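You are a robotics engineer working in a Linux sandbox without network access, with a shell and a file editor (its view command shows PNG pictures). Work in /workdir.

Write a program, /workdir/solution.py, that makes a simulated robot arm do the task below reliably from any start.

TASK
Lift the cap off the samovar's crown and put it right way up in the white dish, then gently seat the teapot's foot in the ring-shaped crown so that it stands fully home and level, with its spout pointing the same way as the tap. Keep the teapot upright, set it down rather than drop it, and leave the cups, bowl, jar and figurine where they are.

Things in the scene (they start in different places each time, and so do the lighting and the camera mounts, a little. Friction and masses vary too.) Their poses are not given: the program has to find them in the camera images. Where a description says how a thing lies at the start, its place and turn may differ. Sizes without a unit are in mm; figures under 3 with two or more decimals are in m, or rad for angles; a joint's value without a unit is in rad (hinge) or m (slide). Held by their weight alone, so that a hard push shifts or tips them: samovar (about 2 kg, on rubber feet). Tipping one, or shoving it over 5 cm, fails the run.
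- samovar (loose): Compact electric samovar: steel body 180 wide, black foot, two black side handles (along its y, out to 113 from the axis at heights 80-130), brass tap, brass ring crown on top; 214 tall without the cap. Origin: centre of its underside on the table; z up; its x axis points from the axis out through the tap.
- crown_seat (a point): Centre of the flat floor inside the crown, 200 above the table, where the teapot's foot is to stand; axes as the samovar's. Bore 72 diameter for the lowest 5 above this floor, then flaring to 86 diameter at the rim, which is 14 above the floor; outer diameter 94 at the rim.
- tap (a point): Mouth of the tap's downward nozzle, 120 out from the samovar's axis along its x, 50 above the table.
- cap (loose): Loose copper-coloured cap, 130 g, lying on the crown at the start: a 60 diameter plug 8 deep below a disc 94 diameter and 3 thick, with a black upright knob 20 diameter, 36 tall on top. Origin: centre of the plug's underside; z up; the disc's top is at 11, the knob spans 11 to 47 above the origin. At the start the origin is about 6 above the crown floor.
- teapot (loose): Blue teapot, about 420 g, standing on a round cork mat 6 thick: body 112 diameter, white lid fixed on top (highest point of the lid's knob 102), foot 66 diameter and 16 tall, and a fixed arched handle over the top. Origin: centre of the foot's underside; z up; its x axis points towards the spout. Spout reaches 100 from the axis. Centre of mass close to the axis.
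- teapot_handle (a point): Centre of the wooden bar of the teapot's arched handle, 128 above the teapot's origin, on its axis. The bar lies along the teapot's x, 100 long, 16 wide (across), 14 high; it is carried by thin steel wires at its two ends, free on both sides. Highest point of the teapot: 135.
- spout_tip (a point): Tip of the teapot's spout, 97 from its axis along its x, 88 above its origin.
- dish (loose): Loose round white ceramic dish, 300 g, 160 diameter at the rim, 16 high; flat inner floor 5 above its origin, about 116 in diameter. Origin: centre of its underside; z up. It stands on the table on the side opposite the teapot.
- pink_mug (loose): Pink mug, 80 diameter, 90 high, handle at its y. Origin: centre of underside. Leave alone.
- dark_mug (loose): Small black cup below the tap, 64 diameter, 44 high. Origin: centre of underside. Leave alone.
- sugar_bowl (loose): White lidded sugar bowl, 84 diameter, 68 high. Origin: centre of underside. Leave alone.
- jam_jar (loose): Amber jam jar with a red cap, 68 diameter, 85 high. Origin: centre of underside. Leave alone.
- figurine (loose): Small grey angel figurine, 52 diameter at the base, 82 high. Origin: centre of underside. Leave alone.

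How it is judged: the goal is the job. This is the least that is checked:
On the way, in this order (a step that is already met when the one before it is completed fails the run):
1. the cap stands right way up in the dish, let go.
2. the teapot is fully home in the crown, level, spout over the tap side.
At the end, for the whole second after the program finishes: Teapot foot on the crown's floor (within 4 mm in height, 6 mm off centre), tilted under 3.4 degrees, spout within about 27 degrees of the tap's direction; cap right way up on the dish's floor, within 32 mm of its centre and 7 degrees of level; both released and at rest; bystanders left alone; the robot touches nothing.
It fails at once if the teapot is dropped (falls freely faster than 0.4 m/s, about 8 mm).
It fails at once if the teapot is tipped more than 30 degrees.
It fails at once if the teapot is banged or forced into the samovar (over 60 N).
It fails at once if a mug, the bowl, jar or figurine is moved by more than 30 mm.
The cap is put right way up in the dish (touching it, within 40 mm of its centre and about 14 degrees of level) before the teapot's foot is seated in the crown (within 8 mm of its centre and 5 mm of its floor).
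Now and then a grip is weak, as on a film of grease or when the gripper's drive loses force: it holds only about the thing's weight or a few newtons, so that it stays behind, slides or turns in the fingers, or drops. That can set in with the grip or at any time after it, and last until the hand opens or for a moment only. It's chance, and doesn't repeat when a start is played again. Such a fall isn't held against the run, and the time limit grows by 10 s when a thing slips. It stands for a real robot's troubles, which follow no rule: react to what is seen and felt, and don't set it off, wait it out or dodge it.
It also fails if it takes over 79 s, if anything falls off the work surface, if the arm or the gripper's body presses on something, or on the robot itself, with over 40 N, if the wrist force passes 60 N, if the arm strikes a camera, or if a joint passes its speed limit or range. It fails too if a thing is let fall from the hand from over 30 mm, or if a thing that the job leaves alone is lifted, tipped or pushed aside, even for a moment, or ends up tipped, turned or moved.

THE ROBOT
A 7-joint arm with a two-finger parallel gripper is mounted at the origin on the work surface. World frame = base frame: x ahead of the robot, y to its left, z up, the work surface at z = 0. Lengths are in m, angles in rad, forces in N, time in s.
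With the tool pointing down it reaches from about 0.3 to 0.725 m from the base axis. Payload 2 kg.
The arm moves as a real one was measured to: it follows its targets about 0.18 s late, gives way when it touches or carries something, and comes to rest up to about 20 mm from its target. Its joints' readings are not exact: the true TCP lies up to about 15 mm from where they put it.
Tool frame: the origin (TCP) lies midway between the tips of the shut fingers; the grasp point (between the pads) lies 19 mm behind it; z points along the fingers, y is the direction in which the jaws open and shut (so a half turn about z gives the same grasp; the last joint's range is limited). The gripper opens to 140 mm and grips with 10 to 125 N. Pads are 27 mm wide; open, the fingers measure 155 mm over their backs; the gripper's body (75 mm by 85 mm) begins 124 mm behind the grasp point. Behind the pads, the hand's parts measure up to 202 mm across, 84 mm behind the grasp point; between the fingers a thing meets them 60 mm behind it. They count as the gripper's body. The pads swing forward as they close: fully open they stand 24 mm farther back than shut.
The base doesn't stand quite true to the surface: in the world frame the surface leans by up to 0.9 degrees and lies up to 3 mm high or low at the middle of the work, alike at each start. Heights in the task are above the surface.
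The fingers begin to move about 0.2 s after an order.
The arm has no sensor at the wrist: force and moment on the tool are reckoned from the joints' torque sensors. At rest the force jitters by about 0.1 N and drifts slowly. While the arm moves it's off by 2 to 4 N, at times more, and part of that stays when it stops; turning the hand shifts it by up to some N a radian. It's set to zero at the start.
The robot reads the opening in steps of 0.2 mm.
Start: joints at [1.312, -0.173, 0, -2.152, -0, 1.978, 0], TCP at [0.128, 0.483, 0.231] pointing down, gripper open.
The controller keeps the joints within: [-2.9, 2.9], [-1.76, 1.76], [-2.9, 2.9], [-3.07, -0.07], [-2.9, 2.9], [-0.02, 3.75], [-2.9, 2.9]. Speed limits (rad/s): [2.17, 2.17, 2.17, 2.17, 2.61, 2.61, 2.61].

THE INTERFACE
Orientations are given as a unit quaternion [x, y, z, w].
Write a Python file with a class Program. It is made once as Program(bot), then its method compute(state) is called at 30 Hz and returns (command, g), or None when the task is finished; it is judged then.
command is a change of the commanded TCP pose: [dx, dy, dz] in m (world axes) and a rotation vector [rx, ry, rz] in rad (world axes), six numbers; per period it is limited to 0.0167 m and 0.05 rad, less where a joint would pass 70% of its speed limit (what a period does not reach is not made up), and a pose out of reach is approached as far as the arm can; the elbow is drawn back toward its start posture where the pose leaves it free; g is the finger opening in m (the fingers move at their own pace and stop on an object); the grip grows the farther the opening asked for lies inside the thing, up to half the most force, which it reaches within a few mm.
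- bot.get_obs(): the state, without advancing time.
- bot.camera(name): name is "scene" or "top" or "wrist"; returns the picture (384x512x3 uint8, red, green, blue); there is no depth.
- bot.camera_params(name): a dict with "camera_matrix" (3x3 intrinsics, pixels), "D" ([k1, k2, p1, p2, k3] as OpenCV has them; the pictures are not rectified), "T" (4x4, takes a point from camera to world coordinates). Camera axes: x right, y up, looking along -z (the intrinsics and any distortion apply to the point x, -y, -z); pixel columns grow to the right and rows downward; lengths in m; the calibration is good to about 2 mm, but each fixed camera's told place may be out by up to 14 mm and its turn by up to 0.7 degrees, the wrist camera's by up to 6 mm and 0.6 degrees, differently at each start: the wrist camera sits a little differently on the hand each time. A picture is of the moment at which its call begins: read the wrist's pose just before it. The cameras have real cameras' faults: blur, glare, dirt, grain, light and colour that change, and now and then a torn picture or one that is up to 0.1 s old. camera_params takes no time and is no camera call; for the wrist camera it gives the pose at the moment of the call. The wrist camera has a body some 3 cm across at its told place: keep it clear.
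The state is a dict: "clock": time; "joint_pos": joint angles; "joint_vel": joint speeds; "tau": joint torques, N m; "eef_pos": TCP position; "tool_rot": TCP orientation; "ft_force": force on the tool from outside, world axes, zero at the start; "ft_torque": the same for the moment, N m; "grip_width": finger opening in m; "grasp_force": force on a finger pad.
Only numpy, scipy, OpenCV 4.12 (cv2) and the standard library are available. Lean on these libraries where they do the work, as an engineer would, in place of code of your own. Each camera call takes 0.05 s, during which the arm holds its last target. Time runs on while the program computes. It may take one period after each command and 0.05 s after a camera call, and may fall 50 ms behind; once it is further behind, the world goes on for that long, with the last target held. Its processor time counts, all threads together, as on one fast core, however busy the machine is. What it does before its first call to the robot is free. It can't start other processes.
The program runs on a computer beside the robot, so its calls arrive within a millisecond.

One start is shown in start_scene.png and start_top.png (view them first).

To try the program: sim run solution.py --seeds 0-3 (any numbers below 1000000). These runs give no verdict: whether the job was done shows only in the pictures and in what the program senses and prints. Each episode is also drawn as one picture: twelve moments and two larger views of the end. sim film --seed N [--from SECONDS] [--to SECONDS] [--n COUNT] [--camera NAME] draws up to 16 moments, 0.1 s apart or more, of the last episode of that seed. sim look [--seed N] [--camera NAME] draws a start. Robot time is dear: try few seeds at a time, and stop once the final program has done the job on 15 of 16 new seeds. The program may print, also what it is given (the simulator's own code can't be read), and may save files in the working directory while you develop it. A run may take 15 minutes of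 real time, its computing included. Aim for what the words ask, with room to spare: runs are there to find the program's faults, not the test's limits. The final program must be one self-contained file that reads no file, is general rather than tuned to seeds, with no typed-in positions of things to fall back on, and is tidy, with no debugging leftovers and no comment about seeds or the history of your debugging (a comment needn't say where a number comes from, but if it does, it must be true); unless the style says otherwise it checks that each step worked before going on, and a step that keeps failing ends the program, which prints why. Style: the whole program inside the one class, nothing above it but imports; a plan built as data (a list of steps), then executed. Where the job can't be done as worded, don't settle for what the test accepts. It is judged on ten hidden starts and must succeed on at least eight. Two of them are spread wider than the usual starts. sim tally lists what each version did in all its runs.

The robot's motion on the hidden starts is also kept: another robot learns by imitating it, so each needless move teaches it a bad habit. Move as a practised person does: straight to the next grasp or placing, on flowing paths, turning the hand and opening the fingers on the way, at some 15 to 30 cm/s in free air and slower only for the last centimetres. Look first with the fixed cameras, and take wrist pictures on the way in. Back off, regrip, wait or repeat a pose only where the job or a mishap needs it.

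View /workdir/start_scene.png

View /workdir/start_top.png

```bash
cd /workdir; ls -la; sim --help; nproc; python3 -c "import cv2,scipy,numpy;print(cv2.__version__,scipy.__version__,numpy.__version__)"; python3 -c "import matplotlib"
```

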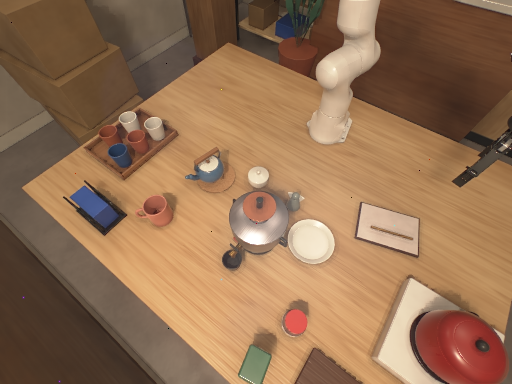

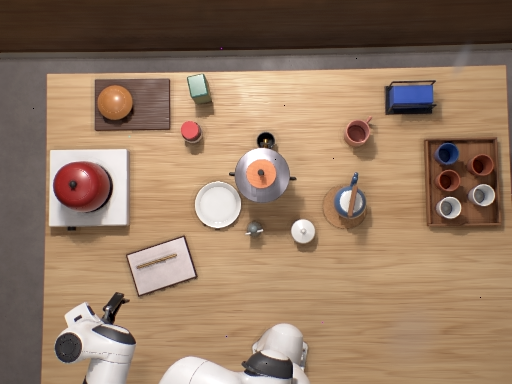

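```text
total 468
drwxr-xr-x  3 agent agent   4096 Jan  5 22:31 .
drwxr-xr-x 23 root  root    4096 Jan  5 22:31 ..
drwxr-xr-x  2 agent agent   4096 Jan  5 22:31 pics
-rw-r--r--  1 agent agent 245079 Jan  1  1970 start_scene.png
-rw-r--r--  1 agent agent 218726 Jan  1  1970 start_top.png
usage: sim [-h] {run,look,film,tally} ...

positional arguments:
  {run,look,film,tally}

options:
  -h, --help            show this help message and exit
4
4.12.0 1.16.1 2.3.5
Traceback (most recent call last):
  File "<string>", line 1, in <module>
    import matplotlib
ModuleNotFoundError: No module named 'matplotlib'
```

```bash
cd /workdir; ls -la . pics; for c in run look film tally; do sim $c --help; done; sim tally
```

```text
.:
total 468
drwxr-xr-x  3 agent agent   4096 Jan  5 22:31 .
drwxr-xr-x 23 root  root    4096 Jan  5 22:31 ..
drwxr-xr-x  2 agent agent   4096 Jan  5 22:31 pics
-rw-r--r--  1 agent agent 245079 Jan  1  1970 start_scene.png
-rw-r--r--  1 agent agent 218726 Jan  1  1970 start_top.png

pics:
total 8
drwxr-xr-x 2 agent agent 4096 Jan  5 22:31 .
drwxr-xr-x 3 agent agent 4096 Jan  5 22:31 ..
usage: sim run [-h] [--seeds SEEDS] [--film] program

positional arguments:
  program

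options:
  -h, --help     show this help message and exit
  --seeds SEEDS
  --film
usage: sim look [-h] [--seed SEED] [--camera CAMERA]

options:
  -h, --help       show this help message and exit
  --seed SEED
  --camera CAMERA
usage: sim film [-h] [--seed SEED] [--from START] [--to STOP] [--n N]
                [--camera CAMERA]

options:
  -h, --help       show this help message and exit
  --seed SEED
  --from START
  --to STOP
  --n N
  --camera CAMERA
usage: sim tally [-h] [program]

positional arguments:
  program

options:
  -h, --help  show this help message and exit
no runs yet
```

```bash
cd /workdir; for s in 0 1 2 3 4 5; do sim look --seed $s; done; sim look --seed 0 --camera wrist; ls pics
```

```text
picture: /workdir/pics/look_1.png
picture: /workdir/pics/look_2.png
picture: /workdir/pics/look_3.png
picture: /workdir/pics/look_4.png
picture: /workdir/pics/look_5.png
picture: /workdir/pics/look_6.png
picture: /workdir/pics/look_7.png
look_1.png
look_2.png
look_3.png
look_4.png
look_5.png
look_6.png
look_7.png
```

```bash
cd /workdir; python3 -c "
import cv2
for i in range(1,8): print(cv2.imread(f'pics/look_{i}.png').shape)"
```

View /workdir/pics/look_1.png

View /workdir/pics/look_7.png

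```text
(384, 512, 3)
(384, 512, 3)
(384, 512, 3)
(384, 512, 3)
(384, 512, 3)
(384, 512, 3)
(384, 512, 3)
```

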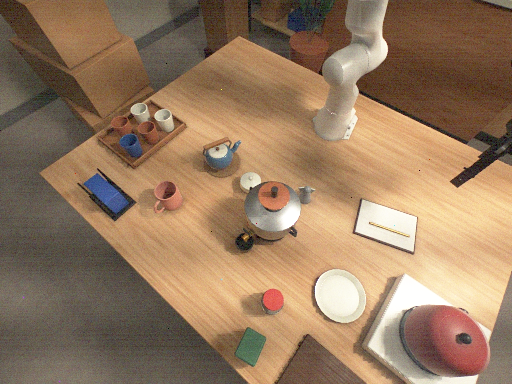

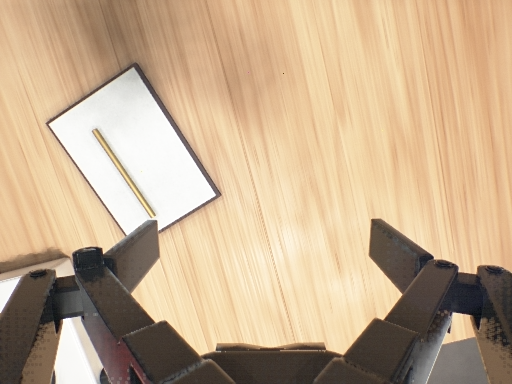

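```bash
cd /workdir; mkdir -p data; cat > cap.py <<'E'
import numpy as np, cv2, pickle, os, time
class Program:
    def __init__(s, bot): s.bot=bot
    def compute(s, st):
        d={'st':st}
        for n in ('top','scene','wrist'):
            d[n+'_p']=s.bot.camera_params(n); d[n]=[s.bot.camera(n) for _ in range(3)]
        import hashlib
        fn='data/c_%d.pkl'%(time.time()*1000)
        pickle.dump(d,open(fn,'wb')); print(fn)
        return None
E
time sim run cap.py --seeds 0-11; ls data
```

```text
seed 0: ran (1.75 s)
  peaks (forces smoothed over 0.04 s; joint_speed as a share of its limit): {'wrist_N': 0.05, 'joint_speed': 0.0}
  printed:
    data/c_1799188582591.pkl
seed 1: ran (1.75 s)
  peaks (forces smoothed over 0.04 s; joint_speed as a share of its limit): {'wrist_N': 0.05, 'joint_speed': 0.0}
  printed:
    data/c_1799188582598.pkl
seed 2: ran (1.75 s)
  peaks (forces smoothed over 0.04 s; joint_speed as a share of its limit): {'wrist_N': 0.05, 'joint_speed': 0.0}
  printed:
    data/c_1799188582040.pkl
seed 3: ran (1.75 s)
  peaks (forces smoothed over 0.04 s; joint_speed as a share of its limit): {'wrist_N': 0.05, 'joint_speed': 0.0}
  printed:
    data/c_1799188581953.pkl
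seed 4: ran (1.75 s)
  peaks (forces smoothed over 0.04 s; joint_speed as a share of its limit): {'wrist_N': 0.05, 'joint_speed': 0.0}
  printed:
    data/c_1799188587062.pkl
seed 5: ran (1.75 s)
  peaks (forces smoothed over 0.04 s; joint_speed as a share of its limit): {'wrist_N': 0.05, 'joint_speed': 0.0}
  printed:
    data/c_1799188587185.pkl
seed 6: ran (1.75 s)
  peaks (forces smoothed over 0.04 s; joint_speed as a share of its limit): {'wrist_N': 0.05, 'joint_speed': 0.0}
  printed:
    data/c_1799188588773.pkl
seed 7: ran (1.75 s)
  peaks (forces smoothed over 0.04 s; joint_speed as a share of its limit): {'wrist_N': 0.05, 'joint_speed': 0.0}
  printed:
    data/c_1799188589308.pkl
seed 8: ran (1.75 s)
  peaks (forces smoothed over 0.04 s; joint_speed as a share of its limit): {'wrist_N': 0.05, 'joint_speed': 0.0}
  printed:
    data/c_1799188593022.pkl
seed 9: ran (1.75 s)
  peaks (forces smoothed over 0.04 s; joint_speed as a share of its limit): {'wrist_N': 0.05, 'joint_speed': 0.0}
  printed:
    data/c_1799188592787.pkl
seed 10: ran (1.75 s)
  peaks (forces smoothed over 0.04 s; joint_speed as a share of its limit): {'wrist_N': 0.05, 'joint_speed': 0.0}
  printed:
    data/c_1799188594421.pkl
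seed 11: ran (1.75 s)
  peaks (forces smoothed over 0.04 s; joint_speed as a share of its limit): {'wrist_N': 0.05, 'joint_speed': 0.0}
  printed:
    data/c_1799188594651.pkl
12 run
c_1799188581953.pkl
c_1799188582040.pkl
c_1799188582591.pkl
c_1799188582598.pkl
c_1799188587062.pkl
c_1799188587185.pkl
c_1799188588773.pkl
c_1799188589308.pkl
c_1799188592787.pkl
c_1799188593022.pkl
c_1799188594421.pkl
c_1799188594651.pkl

real	0m17.664s
user	0m0.019s
sys	0m0.011s
```

```bash
cd /workdir/data; i=0; for t in 82591 82598 82040 81953 87062 87185 88773 89308 93022 92787 94421 94651; do mv c_17991885$t.pkl s$i.pkl; i=$((i+1)); done; cd ..; cat > v.py <<'E'
import pickle,cv2,numpy as np
np.set_printoptions(precision=4,suppress=True,linewidth=150)
D=[pickle.load(open(f'data/s{i}.pkl','rb')) for i in range(12)]
print(D[0]['st'])
for n in ('top','scene','wrist'):
    for d in D[:3]: print(n,d[n+'_p'])
for n in ('top','scene'):
    cv2.imwrite(f'pics/m_{n}.png',np.vstack([np.hstack([D[r*3+c][n][0] for c in range(3)]) for r in range(4)])[...,::-1])
E
python3 v.py
```

View /workdir/pics/m_top.png

View /workdir/pics/m_scene.png

```text
{'clock': 0.0, 'joint_pos': array([ 1.312 , -0.1718,  0.    , -2.1535,  0.    ,  1.9785,  0.    ]), 'joint_vel': array([-0.0012,  0.0002, -0.001 , -0.0003,  0.0003,  0.0015,  0.0003]), 'tau': array([ -0.2748, -26.181 ,  -0.4416,  24.1836,   0.6371,   2.6191,   0.0418]), 'eef_pos': array([0.1277, 0.4825, 0.2296]), 'tool_rot': array([ 0.7924,  0.61  , -0.0013,  0.001 ]), 'ft_force': array([0., 0., 0.]), 'ft_torque': array([-0.0043, -0.0028, -0.0065]), 'grasp_force': 0.0, 'grip_width': 0.139957}
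top {'camera_matrix': array([[608.48,   0.  , 278.22],
       [  0.  , 608.48, 183.02],
       [  0.  ,   0.  ,   1.  ]]), 'D': array([0.0874, 0.    , 0.    , 0.    , 0.    ]), 'T': array([[-0.0131,  0.9974, -0.0716,  0.3958],
       [-0.9999, -0.0136, -0.0065, -0.038 ],
       [-0.0075,  0.0715,  0.9974,  2.0928],
       [ 0.    ,  0.    ,  0.    ,  1.    ]])}
top {'camera_matrix': array([[608.48,   0.  , 278.22],
       [  0.  , 608.48, 183.02],
       [  0.  ,   0.  ,   1.  ]]), 'D': array([0.0874, 0.    , 0.    , 0.    , 0.    ]), 'T': array([[-0.02  ,  0.9968, -0.0776,  0.3685],
       [-0.9997, -0.0212, -0.0153, -0.0245],
       [-0.0169,  0.0772,  0.9969,  2.1078],
       [ 0.    ,  0.    ,  0.    ,  1.    ]])}
top {'camera_matrix': array([[608.48,   0.  , 278.22],
       [  0.  , 608.48, 183.02],
       [  0.  ,   0.  ,   1.  ]]), 'D': array([0.0874, 0.    , 0.    , 0.    , 0.    ]), 'T': array([[ 0.0134,  0.9967, -0.0801,  0.3871],
       [-0.9999,  0.0138,  0.0048, -0.0115],
       [ 0.0059,  0.08  ,  0.9968,  2.122 ],
       [ 0.    ,  0.    ,  0.    ,  1.    ]])}
scene {'camera_matrix': array([[263.04,   0.  , 255.5 ],
       [  0.  , 263.04, 191.5 ],
       [  0.  ,   0.  ,   1.  ]]), 'D': array([-0.0076,  0.0103,  0.    ,  0.    ,  0.    ]), 'T': array([[-0.6233, -0.6716,  0.4005,  0.869 ],
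       [ 0.7816, -0.5509,  0.2926,  0.2463],
       [ 0.0241,  0.4954,  0.8683,  0.8989],
       [ 0.    ,  0.    ,  0.    ,  1.    ]])}
scene {'camera_matrix': array([[263.04,   0.  , 255.5 ],
       [  0.  , 263.04, 191.5 ],
       [  0.  ,   0.  ,   1.  ]]), 'D': array([-0.0076,  0.0103,  0.    ,  0.    ,  0.    ]), 'T': array([[-0.5755, -0.7057,  0.4133,  0.8749],
       [ 0.8176, -0.5074,  0.272 ,  0.2276],
       [ 0.0178,  0.4944,  0.869 ,  0.8527],
       [ 0.    ,  0.    ,  0.    ,  1.    ]])}
scene {'camera_matrix': array([[263.04,   0.  , 255.5 ],
       [  0.  , 263.04, 191.5 ],
       [  0.  ,   0.  ,   1.  ]]), 'D': array([-0.0076,  0.0103,  0.    ,  0.    ,  0.    ]), 'T': array([[-0.6238, -0.6711,  0.4006,  0.8856],
       [ 0.7816, -0.5384,  0.315 ,  0.2591],
       [ 0.0043,  0.5096,  0.8604,  0.8767],
       [ 0.    ,  0.    ,  0.    ,  1.    ]])}
wrist {'camera_matrix': array([[314.144,   0.   , 261.828],
       [  0.   , 313.744, 194.684],
       [  0.   ,   0.   ,   1.   ]]), 'D': array([-0.0549,  0.0611, -0.    ,  0.001 , -0.0206]), 'T': array([[-0.9667, -0.2511, -0.049 ,  0.1113],
       [ 0.2558, -0.948 , -0.1892,  0.4206],
       [ 0.0011, -0.1955,  0.9807,  0.4541],
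       [ 0.    ,  0.    ,  0.    ,  1.    ]])}
wrist {'camera_matrix': array([[314.144,   0.   , 261.828],
       [  0.   , 313.744, 194.684],
       [  0.   ,   0.   ,   1.   ]]), 'D': array([-0.0549,  0.0611, -0.    ,  0.001 , -0.0206]), 'T': array([[-0.9667, -0.2511, -0.049 ,  0.1113],
       [ 0.2558, -0.948 , -0.1892,  0.4206],
       [ 0.0011, -0.1955,  0.9807,  0.4541],
       [ 0.    ,  0.    ,  0.    ,  1.    ]])}
wrist {'camera_matrix': array([[314.144,   0.   , 261.828],
       [  0.   , 313.744, 194.684],
       [  0.   ,   0.   ,   1.   ]]), 'D': array([-0.0549,  0.0611, -0.    ,  0.001 , -0.0206]), 'T': array([[-0.9667, -0.2511, -0.049 ,  0.1113],
       [ 0.2558, -0.948 , -0.1892,  0.4206],
       [ 0.0011, -0.1955,  0.9807,  0.4541],
       [ 0.    ,  0.    ,  0.    ,  1.    ]])}
```

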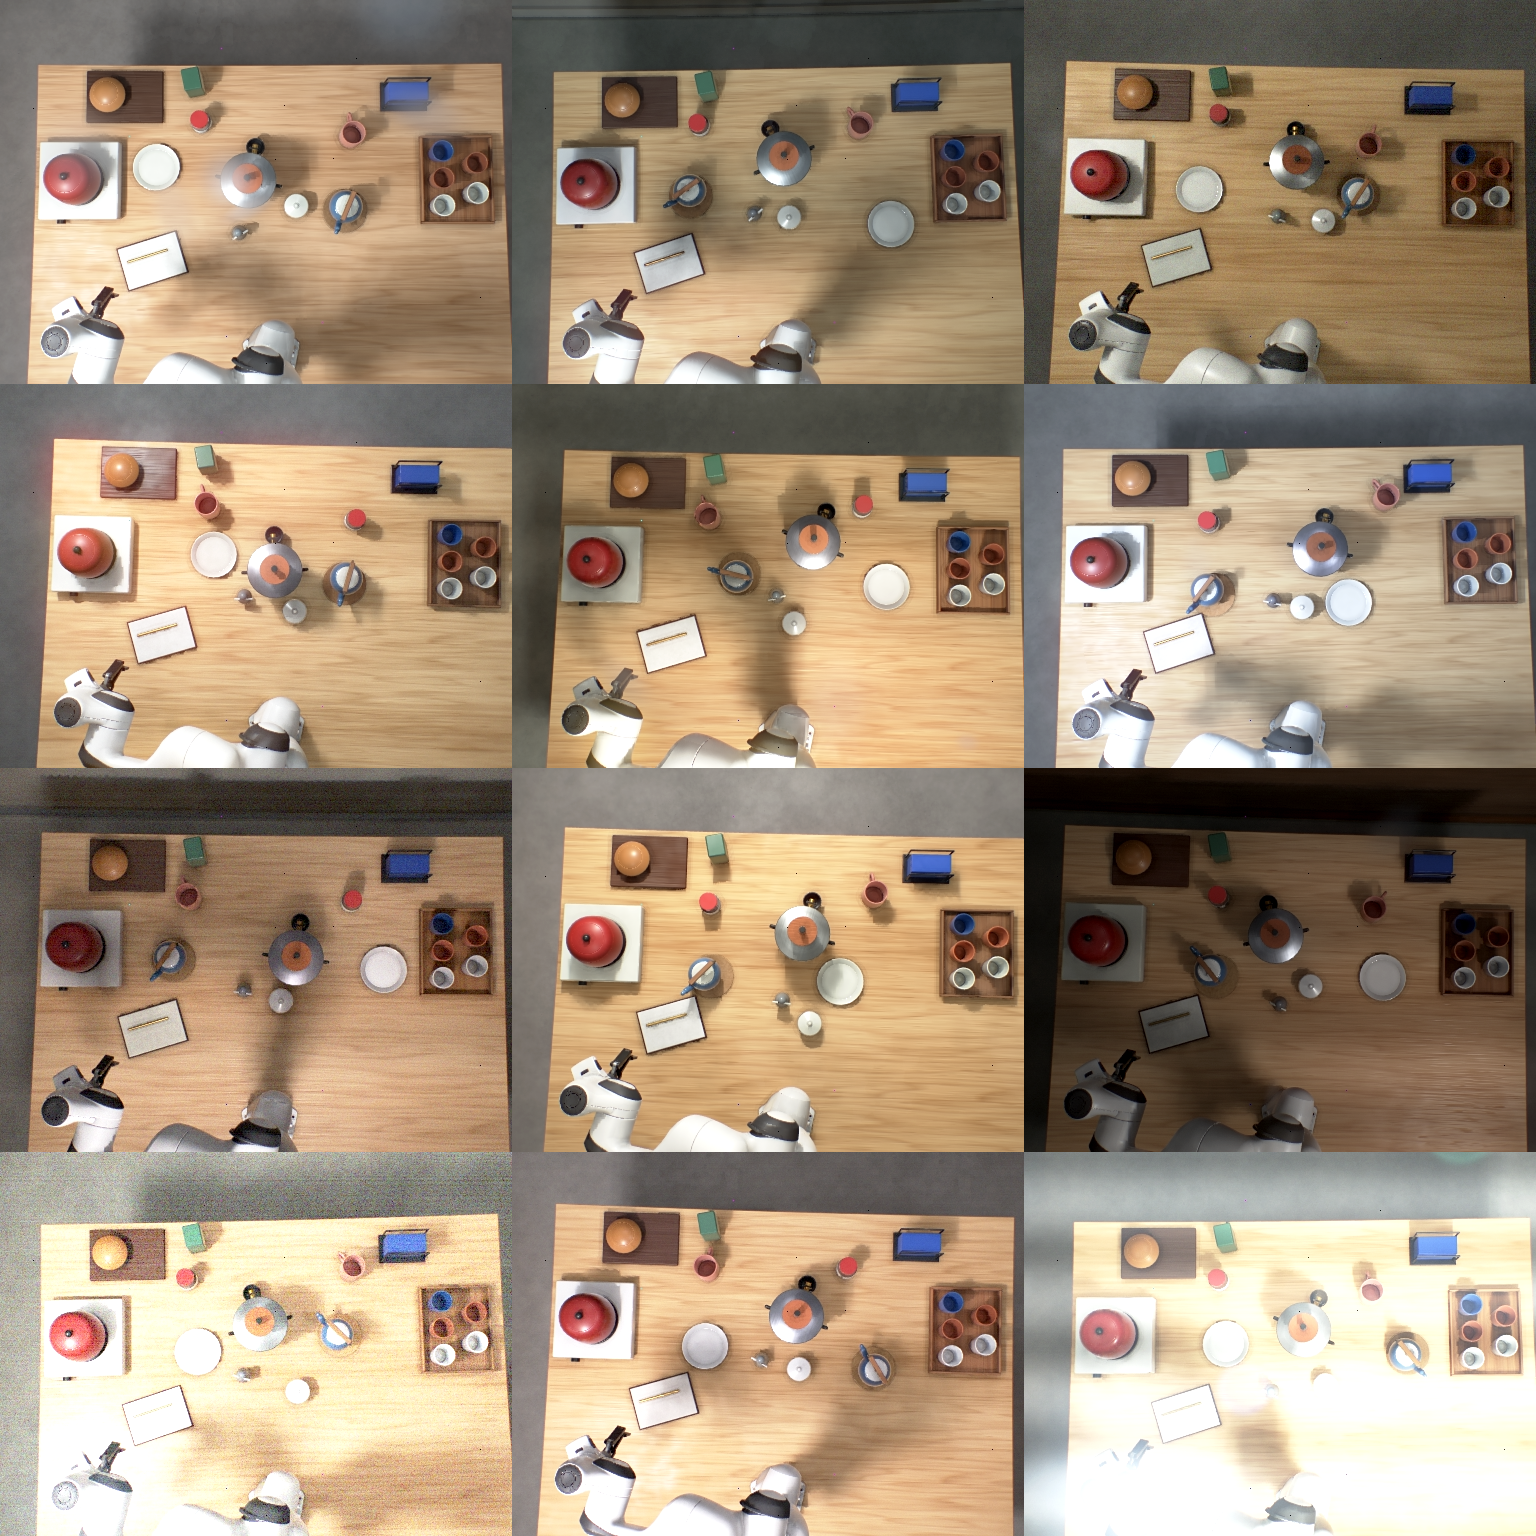

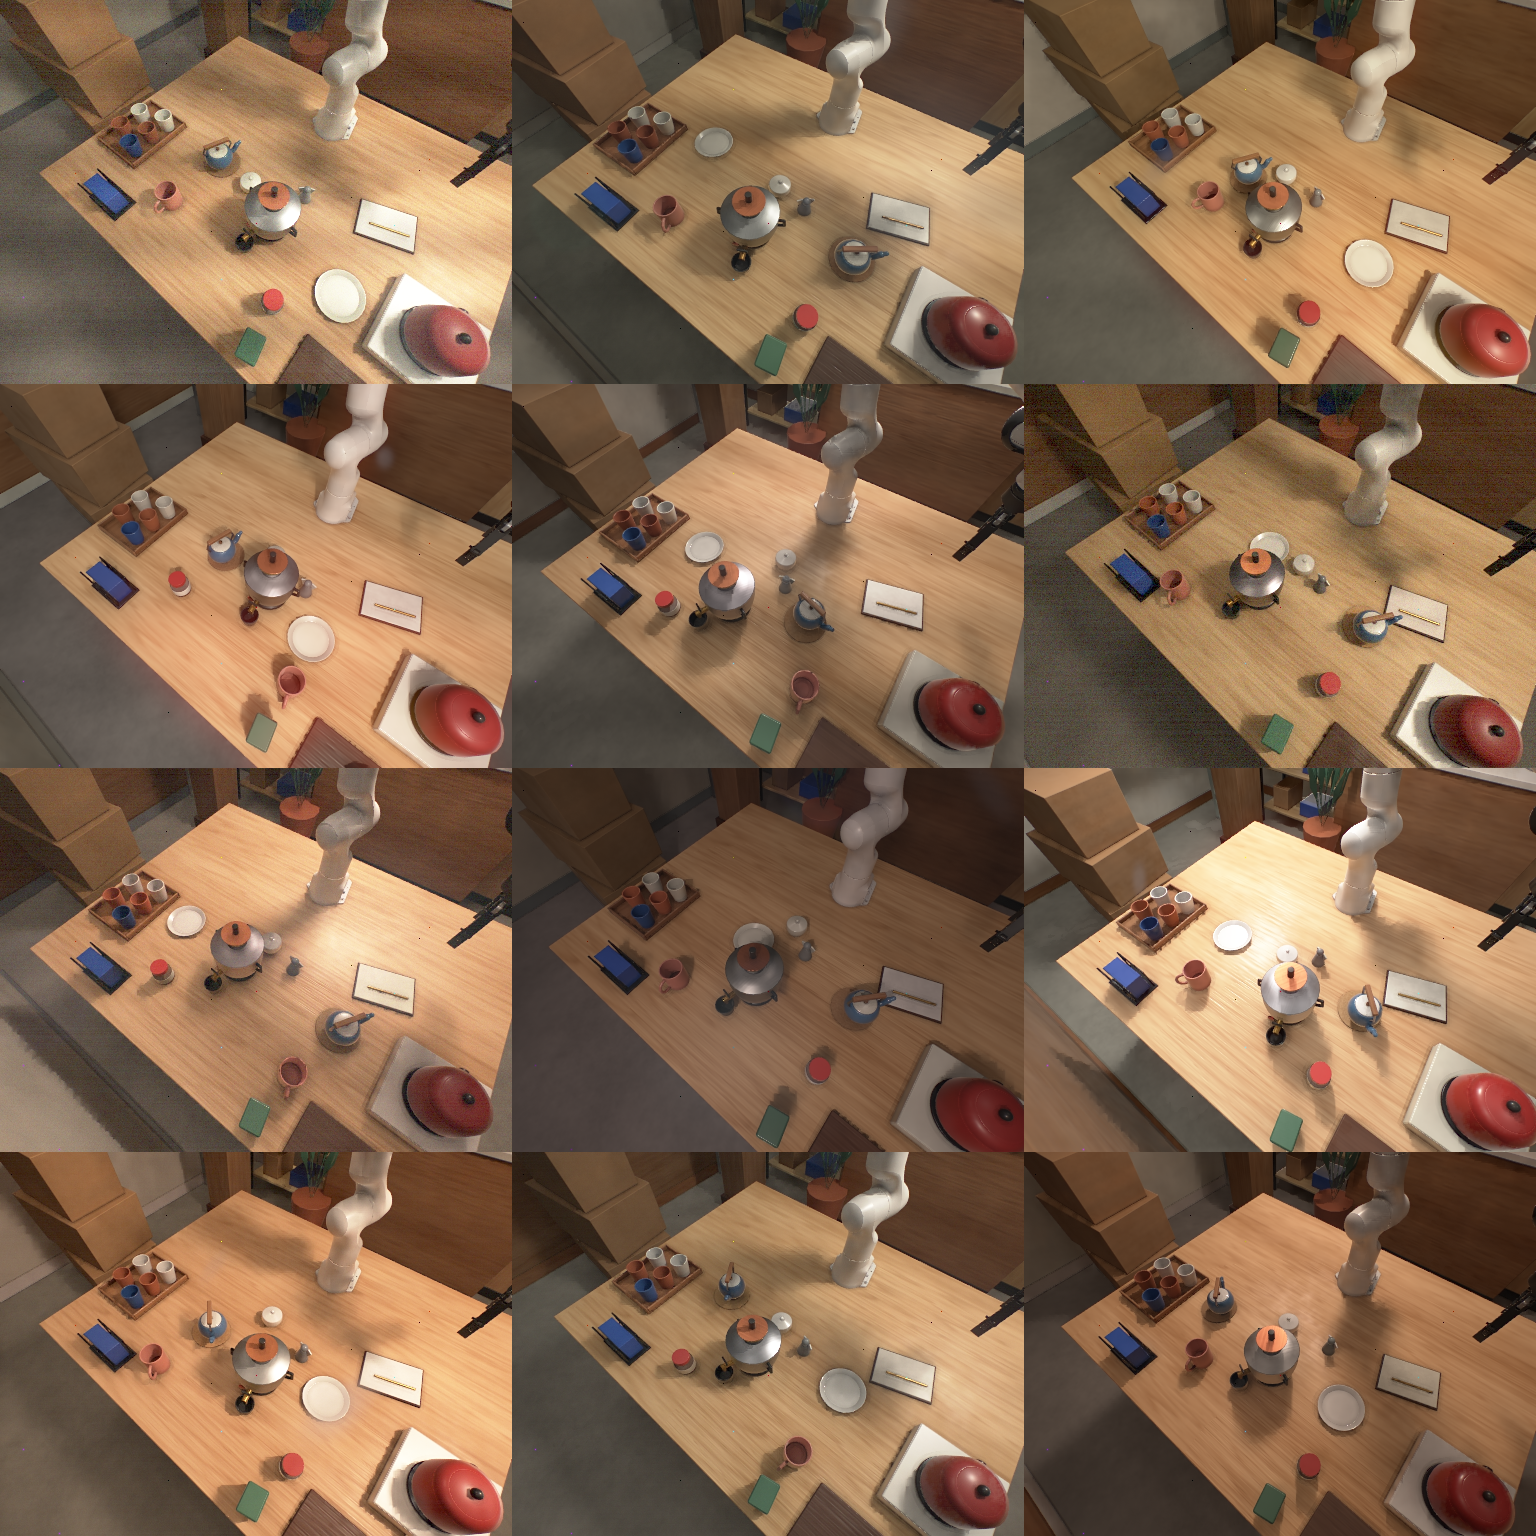

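```bash
cd /workdir; cat > v.py <<'E'
import pickle,cv2,numpy as np
D=[pickle.load(open(f'data/s{i}.pkl','rb')) for i in range(12)]
rows=[]
for i in (1,3,11):
    a=np.median(D[i]['top'],0).astype(np.uint8)[100:260,140:420]
    b=np.median(D[i]['scene'],0).astype(np.uint8)[120:300,170:400]
    rows.append(np.hstack([cv2.resize(a,(945,540),interpolation=cv2.INTER_CUBIC),cv2.resize(b,None,fx=3,fy=3,interpolation=cv2.INTER_CUBIC)]))
cv2.imwrite('pics/z.png',np.vstack(rows)[...,::-1])
E
python3 v.py
```

View /workdir/pics/z.png

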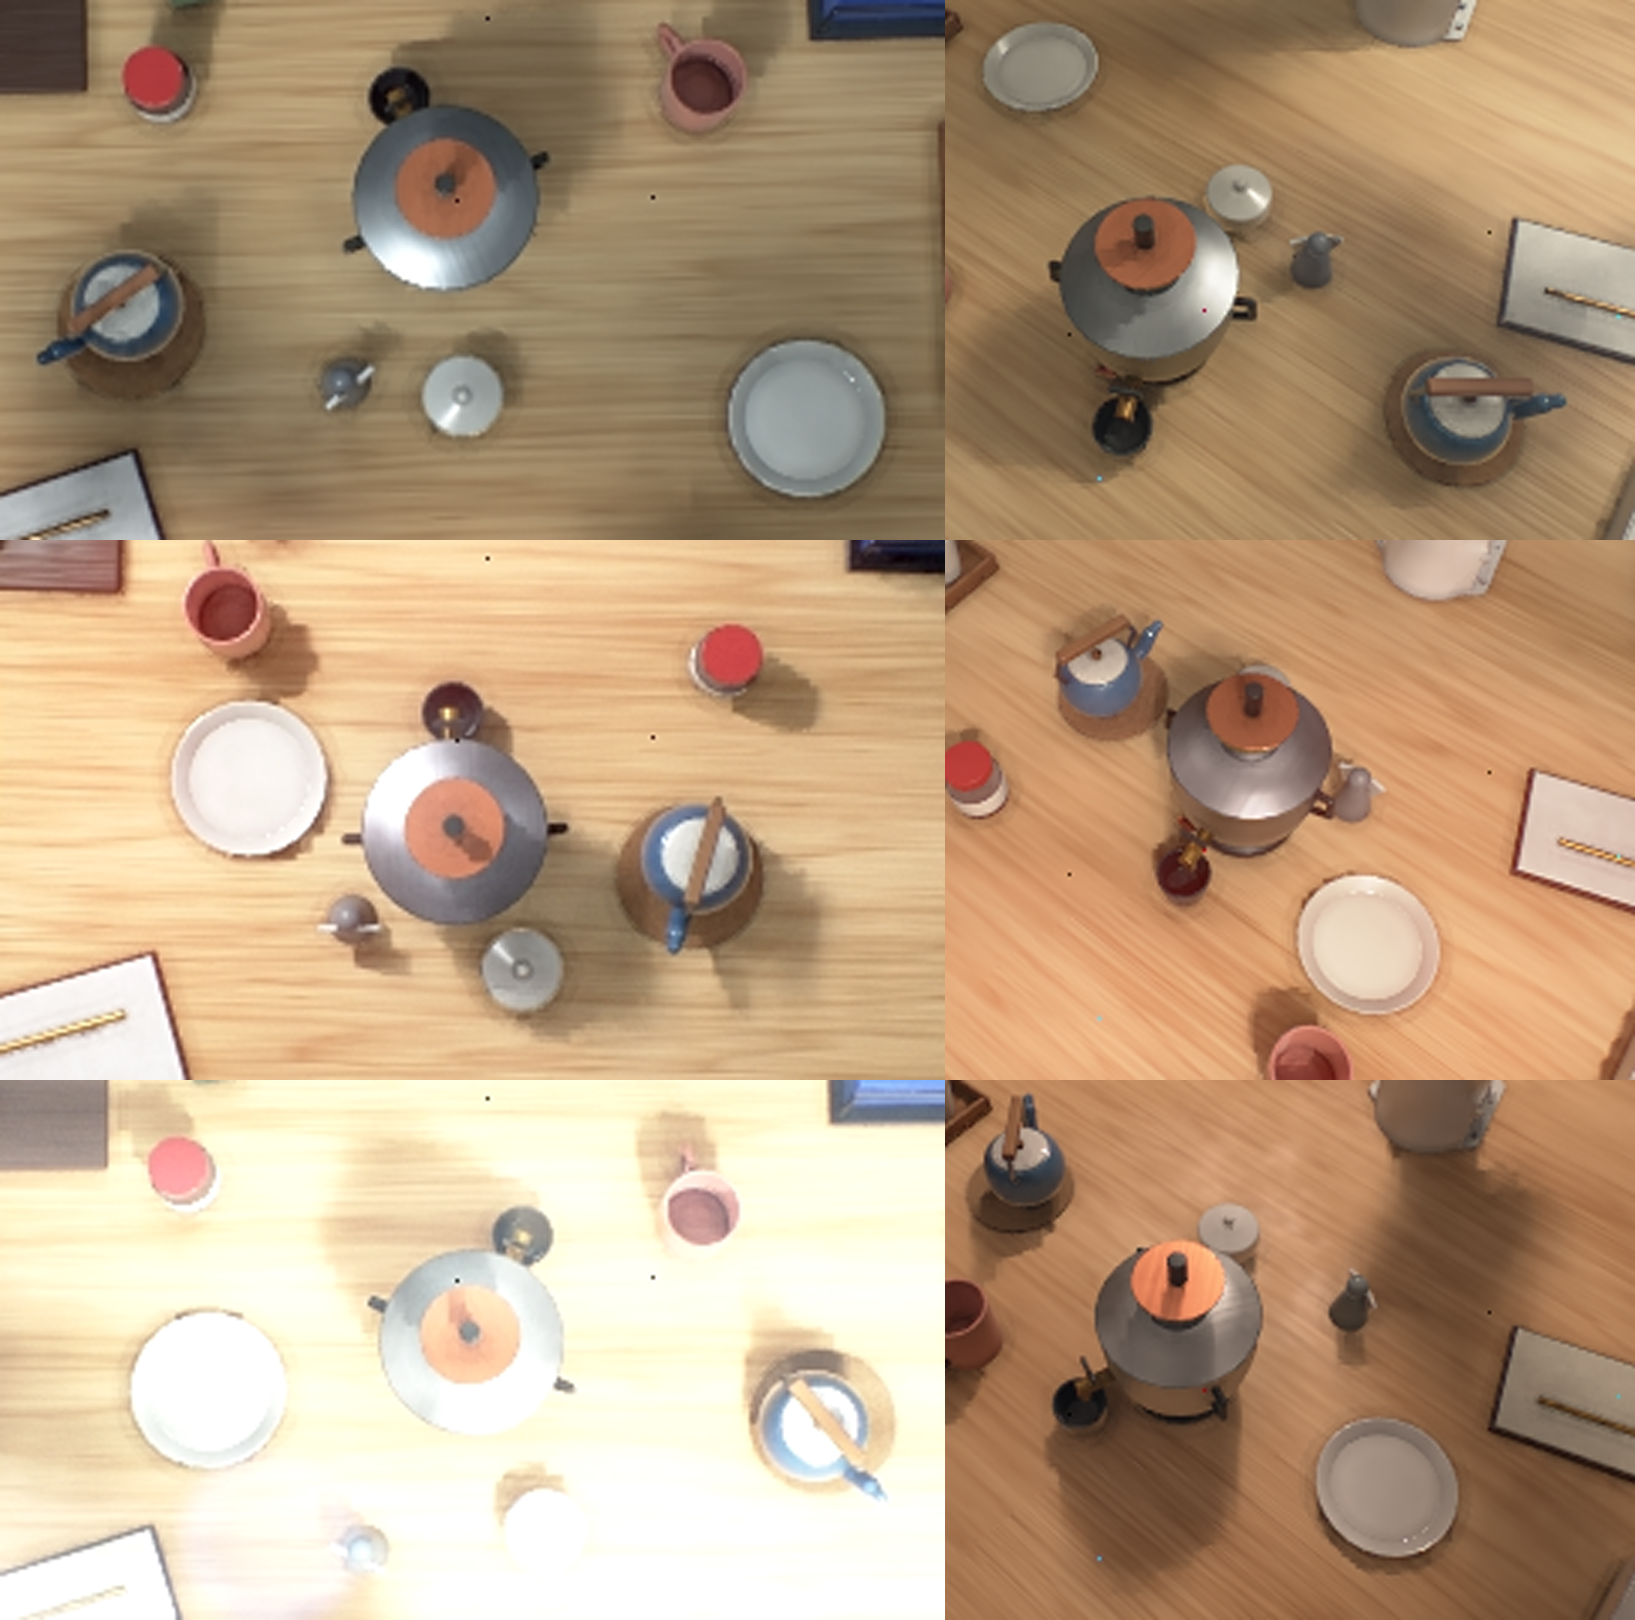

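```bash
cd /workdir; cat > v.py <<'E'
import pickle,cv2,numpy as np
from scipy.spatial.transform import Rotation as R
np.set_printoptions(precision=4,suppress=True,linewidth=150)
D=[pickle.load(open(f'data/s{i}.pkl','rb')) for i in range(12)]
out=[]
for d in D:
    p=d['wrist_p'];T=p['T'];Rt=R.from_quat(d['st']['tool_rot']).as_matrix();t=d['st']['eef_pos']
    P=np.array([[x,y,z] for x in(-.0135,.0135) for y in(-.07,.07) for z in (-.024,-.06)])@Rt.T+t
    c=(P-T[:3,3])@T[:3,:3]*[1,-1,-1]
    uv=cv2.projectPoints(c,np.zeros(3),np.zeros(3),p['camera_matrix'],p['D'])[0][:,0]
    im=d['wrist'][0].copy()
    for u in uv: cv2.circle(im,tuple(np.round(u).astype(int)),1,(0,255,0),-1)
    out.append(im)
print(Rt.T@T[:3,:3],Rt.T@(T[:3,3]-t))
cv2.imwrite('pics/z.png',np.vstack([np.hstack(out[r*3:r*3+3]) for r in range(4)])[...,::-1])
E
python3 v.py
cat > sysid.py <<'E'
import numpy as np, cv2, pickle
class Program:
    def __init__(s, bot): s.bot=bot; s.log=[]; s.ims=[]; s.gen=s.run(); s.c=np.zeros(6)
    def mv(s,d,T,g):
        n=int(T*30); u=np.linspace(0,1,n+1); w=np.diff(3*u**2-2*u**3)
        for k in w: yield np.array(d)*k,g
        for _ in range(30): yield np.zeros(6),g
        s.ims.append((s.bot.get_obs(),s.bot.camera_params('wrist'),s.bot.camera('wrist')))
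    def run(s):
        yield from s.mv([.15,-.1,.12,0,0,-.4],1.2,.06)
        yield from s.mv([.24,-.38,0,0,0,-.9],2,.06)
        for d in ([.005,0,0],[.005,0,0],[.005,0,0],[0,.005,0],[0,.005,0],[0,.005,0],[0,0,-.005],[0,0,-.005],[0,0,-.005]):
            yield from s.mv(d+[0,0,0],.2,.04)
        yield from s.mv([-.05,-.25,0,0,0,-2],2,.02)
        yield from s.mv([0,0,-.12,0,0,-1],1.2,.06)
    def compute(s, st):
        r=next(s.gen,None)
        if r is None: pickle.dump((s.log,s.ims),open('data/sysid.pkl','wb')); return None
        s.c=s.c+r[0]; s.log.append((st,s.c,r[1])); return r
E
sim run sysid.py --seeds 3
```

View /workdir/pics/z.png

```text
[[-0.0001 -0.9801 -0.1986]
 [-1.     -0.0001  0.001 ]
 [-0.001   0.1986 -0.9801]] [-0.0648 -0.0001 -0.2243]
seed 3: ran (23.15 s)
  peaks (forces smoothed over 0.04 s; joint_speed as a share of its limit): {'wrist_N': 1.52, 'joint_speed': 0.46}
seed 3 drawn, picture: /workdir/pics/film_13_3.png
1 run
```

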